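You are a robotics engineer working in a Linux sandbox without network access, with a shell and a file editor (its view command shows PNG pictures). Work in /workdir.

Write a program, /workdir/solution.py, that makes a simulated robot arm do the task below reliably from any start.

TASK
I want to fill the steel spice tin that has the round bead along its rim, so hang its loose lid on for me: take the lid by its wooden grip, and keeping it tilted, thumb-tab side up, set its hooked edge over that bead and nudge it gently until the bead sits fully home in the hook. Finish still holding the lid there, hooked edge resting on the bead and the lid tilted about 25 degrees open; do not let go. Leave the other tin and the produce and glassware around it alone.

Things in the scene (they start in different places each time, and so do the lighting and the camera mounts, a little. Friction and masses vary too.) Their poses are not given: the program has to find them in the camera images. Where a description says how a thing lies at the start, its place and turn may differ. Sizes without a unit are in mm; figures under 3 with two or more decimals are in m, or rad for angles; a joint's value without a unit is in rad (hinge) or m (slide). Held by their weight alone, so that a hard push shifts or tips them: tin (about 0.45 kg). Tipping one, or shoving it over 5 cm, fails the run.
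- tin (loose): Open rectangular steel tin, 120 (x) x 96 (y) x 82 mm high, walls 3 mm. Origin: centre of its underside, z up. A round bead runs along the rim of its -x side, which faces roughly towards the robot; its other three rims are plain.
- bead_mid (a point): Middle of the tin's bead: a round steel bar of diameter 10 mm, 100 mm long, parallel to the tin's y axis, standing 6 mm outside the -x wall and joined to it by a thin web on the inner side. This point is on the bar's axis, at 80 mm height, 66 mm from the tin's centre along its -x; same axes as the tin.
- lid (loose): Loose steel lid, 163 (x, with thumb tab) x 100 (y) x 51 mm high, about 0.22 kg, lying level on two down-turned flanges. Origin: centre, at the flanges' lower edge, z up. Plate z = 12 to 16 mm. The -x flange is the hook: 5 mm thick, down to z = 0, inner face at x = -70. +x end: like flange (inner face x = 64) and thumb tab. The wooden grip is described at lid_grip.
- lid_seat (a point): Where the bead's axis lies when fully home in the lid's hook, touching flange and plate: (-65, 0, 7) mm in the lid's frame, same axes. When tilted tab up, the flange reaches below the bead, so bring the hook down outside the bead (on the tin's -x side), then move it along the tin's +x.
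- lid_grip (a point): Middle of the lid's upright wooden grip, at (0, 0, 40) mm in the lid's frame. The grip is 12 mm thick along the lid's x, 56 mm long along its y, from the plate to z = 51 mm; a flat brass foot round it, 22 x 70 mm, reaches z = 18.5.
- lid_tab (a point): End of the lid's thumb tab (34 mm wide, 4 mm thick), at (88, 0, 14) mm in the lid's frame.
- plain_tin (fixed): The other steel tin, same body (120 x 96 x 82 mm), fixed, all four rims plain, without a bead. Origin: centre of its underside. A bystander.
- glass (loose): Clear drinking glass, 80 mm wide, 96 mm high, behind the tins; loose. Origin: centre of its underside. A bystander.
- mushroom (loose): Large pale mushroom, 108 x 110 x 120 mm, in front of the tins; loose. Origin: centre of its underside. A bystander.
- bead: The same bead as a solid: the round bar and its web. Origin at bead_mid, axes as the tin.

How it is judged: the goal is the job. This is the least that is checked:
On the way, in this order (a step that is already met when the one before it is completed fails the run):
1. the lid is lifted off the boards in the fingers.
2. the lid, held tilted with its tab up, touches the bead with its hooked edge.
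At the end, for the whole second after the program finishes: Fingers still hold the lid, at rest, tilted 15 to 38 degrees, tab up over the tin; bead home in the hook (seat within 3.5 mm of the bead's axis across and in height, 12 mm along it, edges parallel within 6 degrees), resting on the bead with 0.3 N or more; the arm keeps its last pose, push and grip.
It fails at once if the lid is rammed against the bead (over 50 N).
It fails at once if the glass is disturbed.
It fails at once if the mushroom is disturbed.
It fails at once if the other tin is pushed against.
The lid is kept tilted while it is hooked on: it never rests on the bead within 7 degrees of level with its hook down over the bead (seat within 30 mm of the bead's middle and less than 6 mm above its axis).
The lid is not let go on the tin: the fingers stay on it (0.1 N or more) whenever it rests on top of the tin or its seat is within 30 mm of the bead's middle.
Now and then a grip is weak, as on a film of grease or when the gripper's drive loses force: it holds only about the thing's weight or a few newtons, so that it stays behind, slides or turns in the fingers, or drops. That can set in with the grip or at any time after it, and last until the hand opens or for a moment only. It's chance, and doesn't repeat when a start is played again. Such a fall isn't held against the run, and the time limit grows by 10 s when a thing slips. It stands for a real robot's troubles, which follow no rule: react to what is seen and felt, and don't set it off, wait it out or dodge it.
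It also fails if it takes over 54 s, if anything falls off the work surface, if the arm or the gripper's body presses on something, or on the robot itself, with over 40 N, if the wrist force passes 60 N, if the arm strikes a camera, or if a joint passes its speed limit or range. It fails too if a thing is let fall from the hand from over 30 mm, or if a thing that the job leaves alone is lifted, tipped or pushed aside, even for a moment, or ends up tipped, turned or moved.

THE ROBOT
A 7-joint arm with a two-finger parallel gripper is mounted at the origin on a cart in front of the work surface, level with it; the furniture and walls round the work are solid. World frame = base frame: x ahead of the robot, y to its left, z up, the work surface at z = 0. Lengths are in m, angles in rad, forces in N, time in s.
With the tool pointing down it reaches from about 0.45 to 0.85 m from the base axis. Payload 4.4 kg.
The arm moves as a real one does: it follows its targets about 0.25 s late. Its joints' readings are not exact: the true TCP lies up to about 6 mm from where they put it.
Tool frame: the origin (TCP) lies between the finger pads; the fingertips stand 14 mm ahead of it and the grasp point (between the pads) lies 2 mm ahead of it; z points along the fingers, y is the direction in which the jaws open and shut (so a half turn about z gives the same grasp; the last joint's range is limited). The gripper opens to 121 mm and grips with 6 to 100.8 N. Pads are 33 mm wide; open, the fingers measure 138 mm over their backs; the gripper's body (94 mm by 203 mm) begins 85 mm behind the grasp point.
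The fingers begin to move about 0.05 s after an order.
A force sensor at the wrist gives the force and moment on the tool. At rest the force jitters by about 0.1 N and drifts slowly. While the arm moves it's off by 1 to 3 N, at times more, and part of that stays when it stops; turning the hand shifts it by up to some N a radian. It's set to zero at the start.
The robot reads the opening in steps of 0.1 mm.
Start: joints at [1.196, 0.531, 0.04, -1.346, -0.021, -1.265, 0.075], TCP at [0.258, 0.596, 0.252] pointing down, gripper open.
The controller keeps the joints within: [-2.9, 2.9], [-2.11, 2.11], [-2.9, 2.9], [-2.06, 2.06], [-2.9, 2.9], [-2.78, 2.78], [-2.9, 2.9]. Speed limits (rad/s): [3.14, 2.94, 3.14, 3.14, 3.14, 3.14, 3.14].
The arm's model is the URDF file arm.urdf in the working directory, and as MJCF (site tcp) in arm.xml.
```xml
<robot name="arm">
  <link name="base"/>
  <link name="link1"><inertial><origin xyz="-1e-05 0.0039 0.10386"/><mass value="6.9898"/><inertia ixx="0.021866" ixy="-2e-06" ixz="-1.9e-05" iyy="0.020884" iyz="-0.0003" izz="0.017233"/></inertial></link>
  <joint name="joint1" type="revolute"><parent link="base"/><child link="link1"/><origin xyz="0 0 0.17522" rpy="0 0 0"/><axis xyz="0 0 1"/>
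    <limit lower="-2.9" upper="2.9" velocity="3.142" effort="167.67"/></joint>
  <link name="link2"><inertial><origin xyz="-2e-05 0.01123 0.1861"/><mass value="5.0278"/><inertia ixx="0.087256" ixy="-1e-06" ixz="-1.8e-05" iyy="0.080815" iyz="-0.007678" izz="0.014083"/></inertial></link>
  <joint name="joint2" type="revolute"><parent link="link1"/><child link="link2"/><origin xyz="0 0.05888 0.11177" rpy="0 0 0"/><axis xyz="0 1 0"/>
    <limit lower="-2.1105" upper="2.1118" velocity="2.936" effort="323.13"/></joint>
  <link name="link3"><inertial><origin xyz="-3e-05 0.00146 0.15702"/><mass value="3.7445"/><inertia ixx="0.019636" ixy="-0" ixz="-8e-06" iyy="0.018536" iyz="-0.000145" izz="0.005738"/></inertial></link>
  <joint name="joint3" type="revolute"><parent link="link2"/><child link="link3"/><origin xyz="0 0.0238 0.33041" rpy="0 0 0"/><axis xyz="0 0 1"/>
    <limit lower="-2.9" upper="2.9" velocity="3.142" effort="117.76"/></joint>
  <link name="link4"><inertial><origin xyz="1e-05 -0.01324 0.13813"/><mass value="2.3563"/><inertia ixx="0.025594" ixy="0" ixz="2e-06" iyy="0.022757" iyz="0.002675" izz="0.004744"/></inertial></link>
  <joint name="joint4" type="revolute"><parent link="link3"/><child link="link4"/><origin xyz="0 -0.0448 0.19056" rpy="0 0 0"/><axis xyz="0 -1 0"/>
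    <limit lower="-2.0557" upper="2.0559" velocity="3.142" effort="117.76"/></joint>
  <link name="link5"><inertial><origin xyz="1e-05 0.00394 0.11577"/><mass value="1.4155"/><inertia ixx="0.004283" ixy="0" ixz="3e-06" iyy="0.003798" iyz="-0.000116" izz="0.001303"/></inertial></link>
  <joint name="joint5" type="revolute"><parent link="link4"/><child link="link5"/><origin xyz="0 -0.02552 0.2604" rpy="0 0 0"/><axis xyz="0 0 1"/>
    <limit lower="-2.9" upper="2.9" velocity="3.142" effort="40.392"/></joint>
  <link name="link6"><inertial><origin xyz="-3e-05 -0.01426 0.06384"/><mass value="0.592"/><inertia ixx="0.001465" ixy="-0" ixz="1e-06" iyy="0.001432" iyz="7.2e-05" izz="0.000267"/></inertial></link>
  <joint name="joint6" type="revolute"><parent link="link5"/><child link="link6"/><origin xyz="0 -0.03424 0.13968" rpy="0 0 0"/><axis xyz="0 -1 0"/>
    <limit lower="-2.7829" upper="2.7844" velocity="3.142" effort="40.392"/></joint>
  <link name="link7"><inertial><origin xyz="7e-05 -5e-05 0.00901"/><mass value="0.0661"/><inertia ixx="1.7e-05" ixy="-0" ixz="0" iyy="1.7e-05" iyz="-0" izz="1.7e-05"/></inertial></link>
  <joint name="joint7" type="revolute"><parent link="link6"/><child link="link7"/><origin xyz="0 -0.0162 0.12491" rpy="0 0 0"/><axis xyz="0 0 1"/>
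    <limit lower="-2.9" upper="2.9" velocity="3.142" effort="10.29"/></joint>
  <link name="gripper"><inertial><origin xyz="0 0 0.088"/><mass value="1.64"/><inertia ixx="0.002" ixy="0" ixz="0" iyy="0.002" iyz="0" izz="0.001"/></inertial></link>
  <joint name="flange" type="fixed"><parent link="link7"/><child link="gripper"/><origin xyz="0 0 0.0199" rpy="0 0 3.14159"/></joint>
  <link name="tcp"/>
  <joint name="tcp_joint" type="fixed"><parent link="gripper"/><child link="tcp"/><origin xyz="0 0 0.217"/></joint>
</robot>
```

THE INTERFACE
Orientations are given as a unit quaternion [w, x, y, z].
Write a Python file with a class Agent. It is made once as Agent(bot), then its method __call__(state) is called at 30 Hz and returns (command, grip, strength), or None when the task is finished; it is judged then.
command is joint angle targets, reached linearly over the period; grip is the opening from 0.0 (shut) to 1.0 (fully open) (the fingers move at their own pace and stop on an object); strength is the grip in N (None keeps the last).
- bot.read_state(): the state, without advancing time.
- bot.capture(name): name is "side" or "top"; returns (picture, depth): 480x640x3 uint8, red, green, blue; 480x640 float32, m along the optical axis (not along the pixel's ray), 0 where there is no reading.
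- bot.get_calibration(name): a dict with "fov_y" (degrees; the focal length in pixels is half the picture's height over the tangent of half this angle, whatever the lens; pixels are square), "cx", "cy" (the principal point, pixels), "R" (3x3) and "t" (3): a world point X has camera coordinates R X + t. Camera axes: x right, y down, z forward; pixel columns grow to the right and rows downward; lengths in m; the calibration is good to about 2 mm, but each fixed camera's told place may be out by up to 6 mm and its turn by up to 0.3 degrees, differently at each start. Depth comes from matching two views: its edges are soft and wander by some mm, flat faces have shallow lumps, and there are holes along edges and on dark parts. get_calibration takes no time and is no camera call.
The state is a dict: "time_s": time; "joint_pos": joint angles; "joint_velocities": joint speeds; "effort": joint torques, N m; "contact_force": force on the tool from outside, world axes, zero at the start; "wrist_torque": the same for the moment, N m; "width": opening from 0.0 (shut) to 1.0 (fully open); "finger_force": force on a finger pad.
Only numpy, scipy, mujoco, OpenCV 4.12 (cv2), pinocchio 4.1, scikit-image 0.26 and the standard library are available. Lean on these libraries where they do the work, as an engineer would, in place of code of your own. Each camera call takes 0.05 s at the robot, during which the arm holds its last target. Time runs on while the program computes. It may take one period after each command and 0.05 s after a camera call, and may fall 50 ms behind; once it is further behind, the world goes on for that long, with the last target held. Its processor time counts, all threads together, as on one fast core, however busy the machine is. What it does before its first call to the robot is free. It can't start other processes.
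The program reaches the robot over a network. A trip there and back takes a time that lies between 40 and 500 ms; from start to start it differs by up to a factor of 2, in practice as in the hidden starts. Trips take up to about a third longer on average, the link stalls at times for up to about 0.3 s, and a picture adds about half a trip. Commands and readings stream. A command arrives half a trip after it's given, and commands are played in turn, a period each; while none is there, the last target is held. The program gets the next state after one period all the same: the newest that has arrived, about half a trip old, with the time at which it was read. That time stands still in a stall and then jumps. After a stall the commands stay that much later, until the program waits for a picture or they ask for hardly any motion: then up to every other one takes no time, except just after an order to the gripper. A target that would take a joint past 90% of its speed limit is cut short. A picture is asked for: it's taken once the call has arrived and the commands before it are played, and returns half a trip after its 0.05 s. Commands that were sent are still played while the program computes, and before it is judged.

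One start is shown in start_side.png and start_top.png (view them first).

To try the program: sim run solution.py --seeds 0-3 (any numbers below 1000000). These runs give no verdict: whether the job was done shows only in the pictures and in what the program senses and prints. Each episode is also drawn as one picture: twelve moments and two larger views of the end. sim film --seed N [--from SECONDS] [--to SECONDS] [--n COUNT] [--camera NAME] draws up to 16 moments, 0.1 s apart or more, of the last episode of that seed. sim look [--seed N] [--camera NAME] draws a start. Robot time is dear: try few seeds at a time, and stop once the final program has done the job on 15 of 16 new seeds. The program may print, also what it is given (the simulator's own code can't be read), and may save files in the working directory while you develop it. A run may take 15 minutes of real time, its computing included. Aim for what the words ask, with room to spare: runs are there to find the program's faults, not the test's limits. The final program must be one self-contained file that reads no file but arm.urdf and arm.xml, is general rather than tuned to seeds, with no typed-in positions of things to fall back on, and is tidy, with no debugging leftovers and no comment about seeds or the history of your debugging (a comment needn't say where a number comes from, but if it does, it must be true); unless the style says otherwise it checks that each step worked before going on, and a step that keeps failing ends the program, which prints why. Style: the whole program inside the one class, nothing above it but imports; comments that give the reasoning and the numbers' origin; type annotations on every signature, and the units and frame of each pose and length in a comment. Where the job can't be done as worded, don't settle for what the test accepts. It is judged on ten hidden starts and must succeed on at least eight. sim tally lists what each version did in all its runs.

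View /workdir/start_side.png

View /workdir/start_top.png

```bash
cd /workdir; ls -la; cat arm.xml; sim --help; nproc; python -V
```

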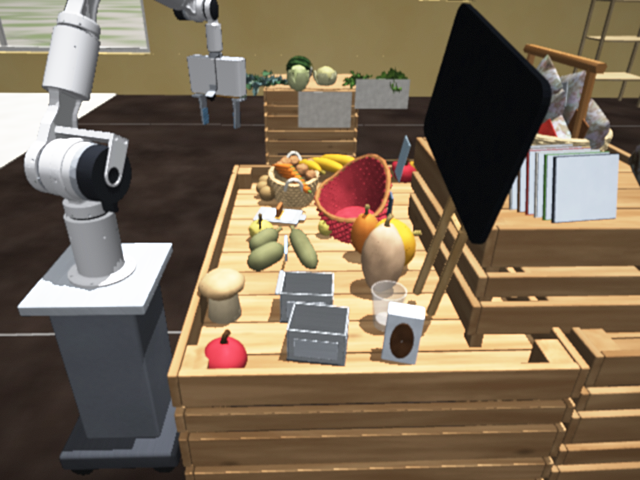

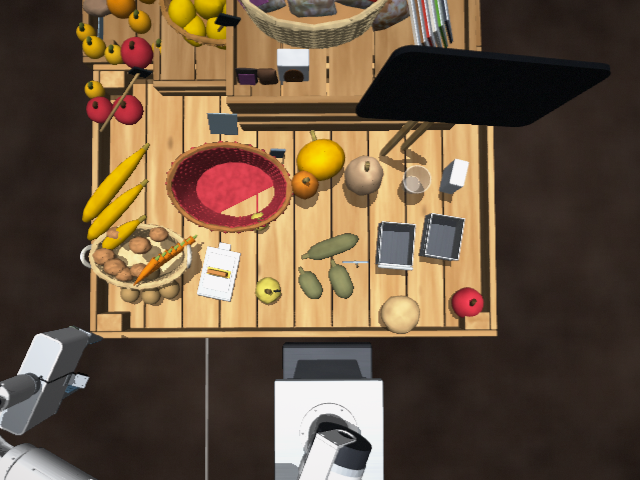

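```text
total 784
drwxr-xr-x  3 agent agent   4096 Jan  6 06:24 .
drwxr-xr-x 23 root  root    4096 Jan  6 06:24 ..
-rw-r--r--  1 agent agent   3484 Jan  1  1970 arm.urdf
-rw-r--r--  1 agent agent   2417 Jan  1  1970 arm.xml
drwxr-xr-x  2 agent agent   4096 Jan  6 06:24 pics
-rw-r--r--  1 agent agent 383276 Jan  1  1970 start_side.png
-rw-r--r--  1 agent agent 396426 Jan  1  1970 start_top.png
<mujoco model="arm">
  <compiler angle="radian" eulerseq="XYZ"/>
  <worldbody>
    <body name="link1" pos="0 0 0.17522" euler="0 0 0">
      <joint name="joint1" axis="0 0 1" range="-2.9 2.9" armature="4.79"/>
      <inertial pos="-1e-05 0.0039 0.10386" mass="6.9898" fullinertia="0.021866 0.020884 0.017233 -2e-06 -1.9e-05 -0.0003"/>
      <body name="link2" pos="0 0.05888 0.11177" euler="0 0 0">
        <joint name="joint2" axis="0 1 0" range="-2.1105 2.1118" armature="12.2"/>
        <inertial pos="-2e-05 0.01123 0.1861" mass="5.0278" fullinertia="0.087256 0.080815 0.014083 -1e-06 -1.8e-05 -0.007678"/>
        <body name="link3" pos="0 0.0238 0.33041" euler="0 0 0">
          <joint name="joint3" axis="0 0 1" range="-2.9 2.9" armature="2.65"/>
          <inertial pos="-3e-05 0.00146 0.15702" mass="3.7445" fullinertia="0.019636 0.018536 0.005738 -0 -8e-06 -0.000145"/>
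          <body name="link4" pos="0 -0.0448 0.19056" euler="0 0 0">
            <joint name="joint4" axis="0 -1 0" range="-2.0557 2.0559" armature="1.63"/>
            <inertial pos="1e-05 -0.01324 0.13813" mass="2.3563" fullinertia="0.025594 0.022757 0.004744 0 2e-06 0.002675"/>
            <body name="link5" pos="0 -0.02552 0.2604" euler="0 0 0">
              <joint name="joint5" axis="0 0 1" range="-2.9 2.9" armature="0.284"/>
              <inertial pos="1e-05 0.00394 0.11577" mass="1.4155" fullinertia="0.004283 0.003798 0.001303 0 3e-06 -0.000116"/>
              <body name="link6" pos="0 -0.03424 0.13968" euler="0 0 0">
                <joint name="joint6" axis="0 -1 0" range="-2.7829 2.7844" armature="0.27"/>
                <inertial pos="-3e-05 -0.01426 0.06384" mass="0.592" fullinertia="0.001465 0.001432 0.000267 -0 1e-06 7.2e-05"/>
                <body name="link7" pos="0 -0.0162 0.12491" euler="0 0 0">
                  <joint name="joint7" axis="0 0 1" range="-2.9 2.9" armature="0.0303"/>
                  <inertial pos="7e-05 -5e-05 0.00901" mass="0.0661" fullinertia="1.7e-05 1.7e-05 1.7e-05 -0 0 -0"/>
                  <body name="gripper" pos="0 0 0.0199" euler="0 0 3.14159">
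                    <inertial pos="0 0 0.088" mass="1.64" diaginertia="0.002 0.002 0.001"/>
                    <site name="tcp" pos="0 0 0.217"/>
                  </body>
                </body>
              </body>
            </body>
          </body>
        </body>
      </body>
    </body>
  </worldbody>
</mujoco>usage: sim [-h] {run,look,film,tally} ...

positional arguments:
  {run,look,film,tally}

options:
  -h, --help            show this help message and exit
4
Python 3.13.15
```

```bash
cd /workdir; for c in run look film tally; do sim $c --help; done; ls pics; for s in 1 2 3; do sim look --seed $s; done
```

```text
usage: sim run [-h] [--seeds SEEDS] [--film] program

positional arguments:
  program

options:
  -h, --help     show this help message and exit
  --seeds SEEDS
  --film
usage: sim look [-h] [--seed SEED] [--camera CAMERA]

options:
  -h, --help       show this help message and exit
  --seed SEED
  --camera CAMERA
usage: sim film [-h] [--seed SEED] [--from START] [--to STOP] [--n N]
                [--camera CAMERA]

options:
  -h, --help       show this help message and exit
  --seed SEED
  --from START
  --to STOP
  --n N
  --camera CAMERA
usage: sim tally [-h] [program]

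positional arguments:
  program

options:
  -h, --help  show this help message and exit
picture: /workdir/pics/look_1.png
picture: /workdir/pics/look_2.png
picture: /workdir/pics/look_3.png
```

View /workdir/pics/look_1.png

View /workdir/pics/look_2.png

View /workdir/pics/look_3.png

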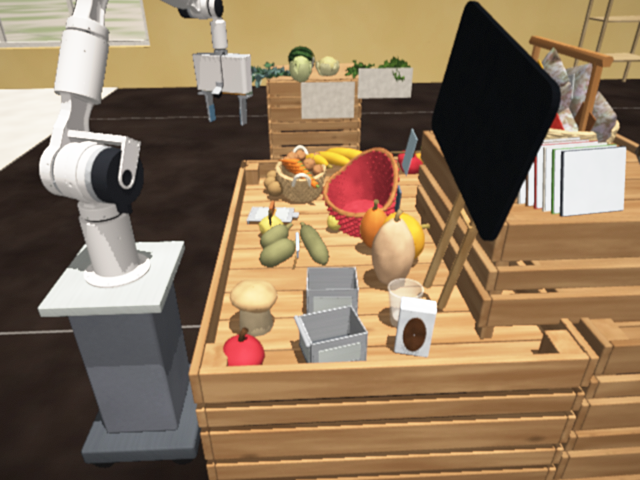

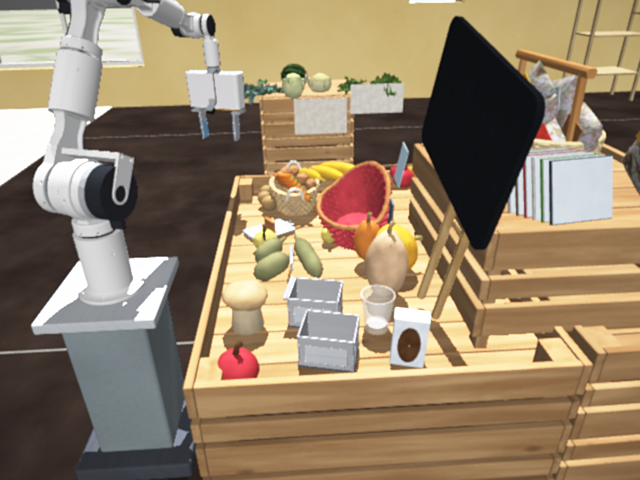

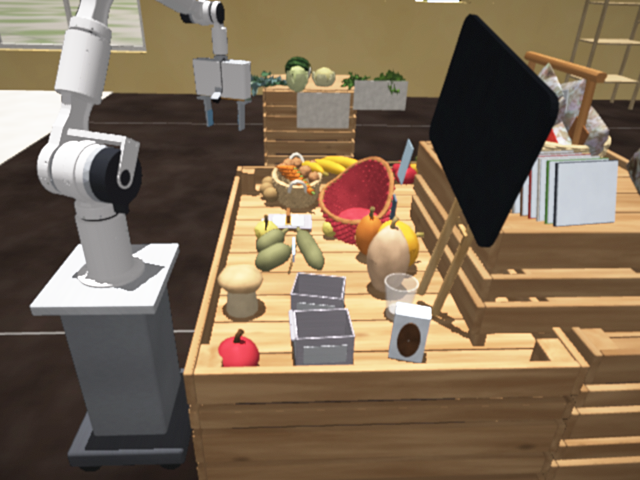

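```bash
cd /workdir; mkdir -p data; cat > probe.py <<'E'
import numpy as np, pickle, time, os
class Agent:
    def __init__(s, bot):
        s.bot=bot
    def __call__(s, st):
        d={'st':st,'cal':{n:s.bot.get_calibration(n) for n in('top','side')},'top':[],'side':[]}
        for i in range(3):
            for n in('top','side'):
                d[n].append(s.bot.capture(n)); print(n, s.bot.read_state()['time_s'])
        k=len(os.listdir('data'))
        pickle.dump(d,open(f'data/p{time.time():.3f}.pkl','wb'))
        print(st, d['cal'])
        return None
E
time sim run probe.py --seeds 0-7; ls data
```

```text
seed 0: ran (2.03 s)
  peaks (forces smoothed over 0.04 s; joint_speed as a share of its limit): {'wrist_N': 0.02, 'joint_speed': 0.0}
  printed:
    top 0.1
    side 0.2167
    top 0.35
    side 0.4667
    top 0.6
    side 0.7167
    {'time_s': 0.0, 'joint_pos': array([ 1.1962743 ,  0.53119593,  0.04041486, -1.34582017, -0.02127043,
           -1.26507437,  0.0754485 ]), 'joint_velocities': array([-0.0012427 , -0.00069607, -0.0010328 ,  0.00033626,  0.00051637,
            0.00120232,  0.00036227]), 'effort': array([-5.20100816e-03, -5.01172466e+01, -2.12244116e+00,  1.82239401e+01,
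           -1.04502675e+00, -2.29028871e-03,  5.02087104e-03]), 'contact_force': array([0., 0., 0.]), 'wrist_torque': array([-0.00386903, -0.00250263, -0.00581964]), 'finger_force': 0.0, 'width': 1.000462351387054} {'top': {'fov_y': 52.64897115170452, 'cx': 321.7567123416412, 'cy': 243.5854260522768, 'R': array([[ 0.00269126, -0.99999542,  0.00138442],
           [-0.99874283, -0.00275718, -0.05005163],
           [ 0.05005522, -0.00124798, -0.99874567]]), 't': array([0.02717682, 0.57132582, 1.40972687])}, 'side': {'fov_y': 53.091710802559035, 'cx': 315.23715195511517, 'cy': 245.06133590013567, 'R': array([[ 0.9975219 , -0.06731897, -0.02045033],
           [-0.04983519, -0.47088227, -0.88078734],
           [ 0.049664  ,  0.87962381, -0.47307023]]), 't': array([-0.54614986,  0.09832498,  1.31421476])}}
seed 1: ran (2.0 s)
  peaks (forces smoothed over 0.04 s; joint_speed as a share of its limit): {'wrist_N': 0.02, 'joint_speed': 0.0}
  printed:
    top 0.0917
    side 0.2167
    top 0.3333
    side 0.4417
    top 0.5667
    side 0.6833
    {'time_s': 0.0, 'joint_pos': array([ 1.19630546,  0.53122449,  0.0403714 , -1.34585119, -0.02126162,
           -1.26499194,  0.0753869 ]), 'joint_velocities': array([-0.00104074, -0.00018316,  0.00160215,  0.00153104,  0.00068973,
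            0.000154  ,  0.00075794]), 'effort': array([-4.47104879e-03, -5.01118150e+01, -2.11982999e+00,  1.82304058e+01,
           -1.04018836e+00, -2.04177246e-04,  4.93582693e-03]), 'contact_force': array([0., 0., 0.]), 'wrist_torque': array([ 0.00574288, -0.01313944,  0.00388744]), 'finger_force': 0.0, 'width': 1.000462351387054} {'top': {'fov_y': 52.64897115170452, 'cx': 321.7567123416412, 'cy': 243.5854260522768, 'R': array([[-0.01931558, -0.99979739,  0.00566457],
           [-0.99946704,  0.01915945, -0.02642999],
           [ 0.02631611, -0.00617207, -0.99963462]]), 't': array([0.02135768, 0.53694899, 1.41848073])}, 'side': {'fov_y': 53.091710802559035, 'cx': 315.23715195511517, 'cy': 245.06133590013567, 'R': array([[ 0.99875645, -0.04886348, -0.00989538],
           [-0.03307538, -0.50090649, -0.86486918],
           [ 0.03730386,  0.86412097, -0.50189977]]), 't': array([-0.55003436,  0.06783556,  1.32920328])}}
seed 2: ran (2.02 s)
  peaks (forces smoothed over 0.04 s; joint_speed as a share of its limit): {'wrist_N': 0.02, 'joint_speed': 0.0}
  printed:
    top 0.0917
    side 0.2083
    top 0.3417
    side 0.4583
    top 0.575
    side 0.7
    {'time_s': 0.0, 'joint_pos': array([ 1.19634741,  0.53122556,  0.04039145, -1.34582308, -0.02129553,
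           -1.26496694,  0.07540767]), 'joint_velocities': array([ 0.00099933,  0.00036787,  0.00093866, -0.0006706 ,  0.00051924,
           -0.0005507 ,  0.00033102]), 'effort': array([-5.29899614e-03, -5.01168005e+01, -2.12794794e+00,  1.82238808e+01,
           -1.04353871e+00, -1.92165436e-03, -8.54253341e-04]), 'contact_force': array([0., 0., 0.]), 'wrist_torque': array([ 0.00144632,  0.00754557, -0.0041096 ]), 'finger_force': 0.0, 'width': 1.000462351387054} {'top': {'fov_y': 52.64897115170452, 'cx': 321.7567123416412, 'cy': 243.5854260522768, 'R': array([[-0.02943699, -0.99955742, -0.00429306],
           [-0.99841371,  0.02960899, -0.04788913],
           [ 0.04799505,  0.00287654, -0.99884343]]), 't': array([0.03286931, 0.55484468, 1.43585051])}, 'side': {'fov_y': 53.091710802559035, 'cx': 315.23715195511517, 'cy': 245.06133590013567, 'R': array([[ 0.99814746, -0.05911078, -0.01440703],
           [-0.04043258, -0.46751945, -0.88305763],
           [ 0.04546266,  0.88200424, -0.46904335]]), 't': array([-0.56361496,  0.11624677,  1.32377402])}}
seed 3: ran (2.02 s)
  peaks (forces smoothed over 0.04 s; joint_speed as a share of its limit): {'wrist_N': 0.02, 'joint_speed': 0.0}
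  printed:
    top 0.0917
    side 0.2167
    top 0.3333
    side 0.4583
    top 0.575
    side 0.7
    {'time_s': 0.0, 'joint_pos': array([ 1.19631719,  0.53121995,  0.04036032, -1.34582662, -0.02121968,
           -1.26500836,  0.07541749]), 'joint_velocities': array([ 0.00027842,  0.00064045, -0.00016156, -0.00034904, -0.00014987,
           -0.00173466,  0.00015092]), 'effort': array([ 2.15484465e-04, -5.01144811e+01, -2.12511216e+00,  1.82189204e+01,
           -1.04367992e+00,  1.23097733e-03,  6.06942319e-03]), 'contact_force': array([0., 0., 0.]), 'wrist_torque': array([-0.00382213, -0.00531346, -0.0081252 ]), 'finger_force': 0.0, 'width': 1.000462351387054} {'top': {'fov_y': 52.64897115170452, 'cx': 321.7567123416412, 'cy': 243.5854260522768, 'R': array([[-0.01252294, -0.9999179 , -0.00271298],
           [-0.99934526,  0.01260778, -0.03391294],
           [ 0.03394436,  0.00228651, -0.99942111]]), 't': array([0.02209597, 0.55016194, 1.43793375])}, 'side': {'fov_y': 53.091710802559035, 'cx': 315.23715195511517, 'cy': 245.06133590013567, 'R': array([[ 0.99816977, -0.05491218,  0.02533303],
           [-0.00455115, -0.4859307 , -0.87398549],
           [ 0.06030255,  0.8722706 , -0.48529125]]), 't': array([-0.56429004,  0.06626595,  1.31864284])}}
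seed 4: ran (2.01 s)
  peaks (forces smoothed over 0.04 s; joint_speed as a share of its limit): {'wrist_N': 0.02, 'joint_speed': 0.0}
  printed:
    top 0.1
    side 0.225
    top 0.3333
    side 0.4583
    top 0.575
    side 0.6833
    {'time_s': 0.0, 'joint_pos': array([ 1.19631281,  0.5312258 ,  0.04038265, -1.34580163, -0.02125512,
           -1.26501048,  0.07534987]), 'joint_velocities': array([-0.00026092, -0.00073739, -0.00052305,  0.00066198,  0.00037982,
           -0.00117099,  0.00014734]), 'effort': array([-3.34977540e-03, -5.01211964e+01, -2.12709704e+00,  1.82248769e+01,
           -1.04615082e+00,  5.22892459e-03, -2.17005557e-03]), 'contact_force': array([0., 0., 0.]), 'wrist_torque': array([ 0.01509188, -0.01083962,  0.01620696]), 'finger_force': 0.0, 'width': 1.000462351387054} {'top': {'fov_y': 52.64897115170452, 'cx': 321.7567123416412, 'cy': 243.5854260522768, 'R': array([[-0.03295037, -0.99943613,  0.00645659],
           [-0.99810021,  0.03256846, -0.0522998 ],
           [ 0.05206002, -0.00816763, -0.99861056]]), 't': array([0.02533213, 0.57511294, 1.40066217])}, 'side': {'fov_y': 53.091710802559035, 'cx': 315.23715195511517, 'cy': 245.06133590013567, 'R': array([[ 0.99837158, -0.05362303,  0.01946197],
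           [-0.00899518, -0.48487939, -0.87453477],
           [ 0.05633192,  0.87293559, -0.48457215]]), 't': array([-0.56539962,  0.08201324,  1.3170129 ])}}
seed 5: ran (2.15 s)
  peaks (forces smoothed over 0.04 s; joint_speed as a share of its limit): {'wrist_N': 0.02, 'joint_speed': 0.0}
  printed:
    top 0.0917
    side 0.3833
    top 0.5
    side 0.6083
    top 0.725
    side 0.8333
    {'time_s': 0.0, 'joint_pos': array([ 1.19631953,  0.53119276,  0.04037454, -1.34587414, -0.0212492 ,
           -1.26504964,  0.07534043]), 'joint_velocities': array([-0.00053901, -0.00134833,  0.00053097,  0.00031473,  0.0004589 ,
           -0.00263621, -0.0006534 ]), 'effort': array([-1.08427242e-03, -5.01225156e+01, -2.12211890e+00,  1.82164203e+01,
           -1.04713096e+00, -3.27058117e-03,  7.23742118e-03]), 'contact_force': array([0., 0., 0.]), 'wrist_torque': array([-0.00127544,  0.00341394,  0.00547259]), 'finger_force': 0.0, 'width': 1.000462351387054} {'top': {'fov_y': 52.64897115170452, 'cx': 321.7567123416412, 'cy': 243.5854260522768, 'R': array([[-0.01988466, -0.99979907,  0.00253395],
           [-0.998115  ,  0.01970386, -0.05812238],
           [ 0.05806077, -0.00368491, -0.99830625]]), 't': array([0.02398432, 0.55987845, 1.42857792])}, 'side': {'fov_y': 53.091710802559035, 'cx': 315.23715195511517, 'cy': 245.06133590013567, 'R': array([[ 0.99909142, -0.03880989, -0.01761049],
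           [-0.03380485, -0.47002404, -0.88200603],
           [ 0.02595321,  0.88179997, -0.47090895]]), 't': array([-0.54475901,  0.09892355,  1.33481309])}}
seed 6: ran (2.08 s)
  peaks (forces smoothed over 0.04 s; joint_speed as a share of its limit): {'wrist_N': 0.02, 'joint_speed': 0.0}
  printed:
    top 0.0917
    side 0.2667
    top 0.3917
    side 0.5167
    top 0.6333
    side 0.7583
    {'time_s': 0.0, 'joint_pos': array([ 1.1962715 ,  0.53118764,  0.04037342, -1.34583999, -0.02130588,
           -1.26497232,  0.07539435]), 'joint_velocities': array([ 0.00022944, -0.00084551, -0.00032973,  0.00076414,  0.00013123,
           -0.00125536,  0.00027813]), 'effort': array([ 1.25647739e-03, -5.01120964e+01, -2.12220936e+00,  1.82249144e+01,
           -1.04953104e+00,  8.62506773e-04,  1.14359604e-03]), 'contact_force': array([0., 0., 0.]), 'wrist_torque': array([0.00663958, 0.00241622, 0.00307948]), 'finger_force': 0.0, 'width': 1.000462351387054} {'top': {'fov_y': 52.64897115170452, 'cx': 321.7567123416412, 'cy': 243.5854260522768, 'R': array([[ 0.02390074, -0.9997092 , -0.00320578],
           [-0.99867143, -0.02372925, -0.04574171],
           [ 0.04565233,  0.00429479, -0.99894816]]), 't': array([-0.00740383,  0.55024208,  1.43590217])}, 'side': {'fov_y': 53.091710802559035, 'cx': 315.23715195511517, 'cy': 245.06133590013567, 'R': array([[ 0.99837361, -0.05668509,  0.0060773 ],
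           [-0.02199798, -0.48138476, -0.87623331],
           [ 0.05259489,  0.87467452, -0.48184879]]), 't': array([-0.55614195,  0.08847268,  1.32918735])}}
seed 7: ran (2.03 s)
  peaks (forces smoothed over 0.04 s; joint_speed as a share of its limit): {'wrist_N': 0.02, 'joint_speed': 0.0}
  printed:
    top 0.0917
    side 0.2167
    top 0.35
    side 0.4583
    top 0.5833
    side 0.7167
    {'time_s': 0.0, 'joint_pos': array([ 1.19628292,  0.53122687,  0.04036678, -1.34588611, -0.02125487,
           -1.26503955,  0.07539271]), 'joint_velocities': array([ 2.00914469e-04, -2.85759031e-06,  1.24436887e-03, -4.55251543e-04,
            3.59063761e-04, -3.54018172e-04, -3.69849690e-04]), 'effort': array([ 5.94407764e-03, -5.01205668e+01, -2.13124293e+00,  1.82299408e+01,
           -1.04655018e+00, -8.12980256e-03,  5.42008148e-03]), 'contact_force': array([0., 0., 0.]), 'wrist_torque': array([-0.00810476,  0.00542764,  0.01470381]), 'finger_force': 0.0, 'width': 1.000462351387054} {'top': {'fov_y': 52.64897115170452, 'cx': 321.7567123416412, 'cy': 243.5854260522768, 'R': array([[-0.01580963, -0.99954072,  0.02585358],
           [-0.99934968,  0.01495797, -0.0328097 ],
           [ 0.03240792, -0.02635548, -0.99912718]]), 't': array([-2.83665463e-04,  5.47187597e-01,  1.41202625e+00])}, 'side': {'fov_y': 53.091710802559035, 'cx': 315.23715195511517, 'cy': 245.06133590013567, 'R': array([[ 0.99886527, -0.04359841,  0.0191666 ],
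           [-0.00310778, -0.46125644, -0.88726143],
           [ 0.0475239 ,  0.88619506, -0.46086853]]), 't': array([-0.54974106,  0.07737739,  1.32839843])}}
8 run
p1799216718.236.pkl
p1799216718.467.pkl
p1799216718.525.pkl
p1799216718.952.pkl
p1799216727.143.pkl
p1799216727.340.pkl
p1799216727.775.pkl
p1799216727.911.pkl

real	0m16.327s
user	0m0.030s
sys	0m0.004s
```

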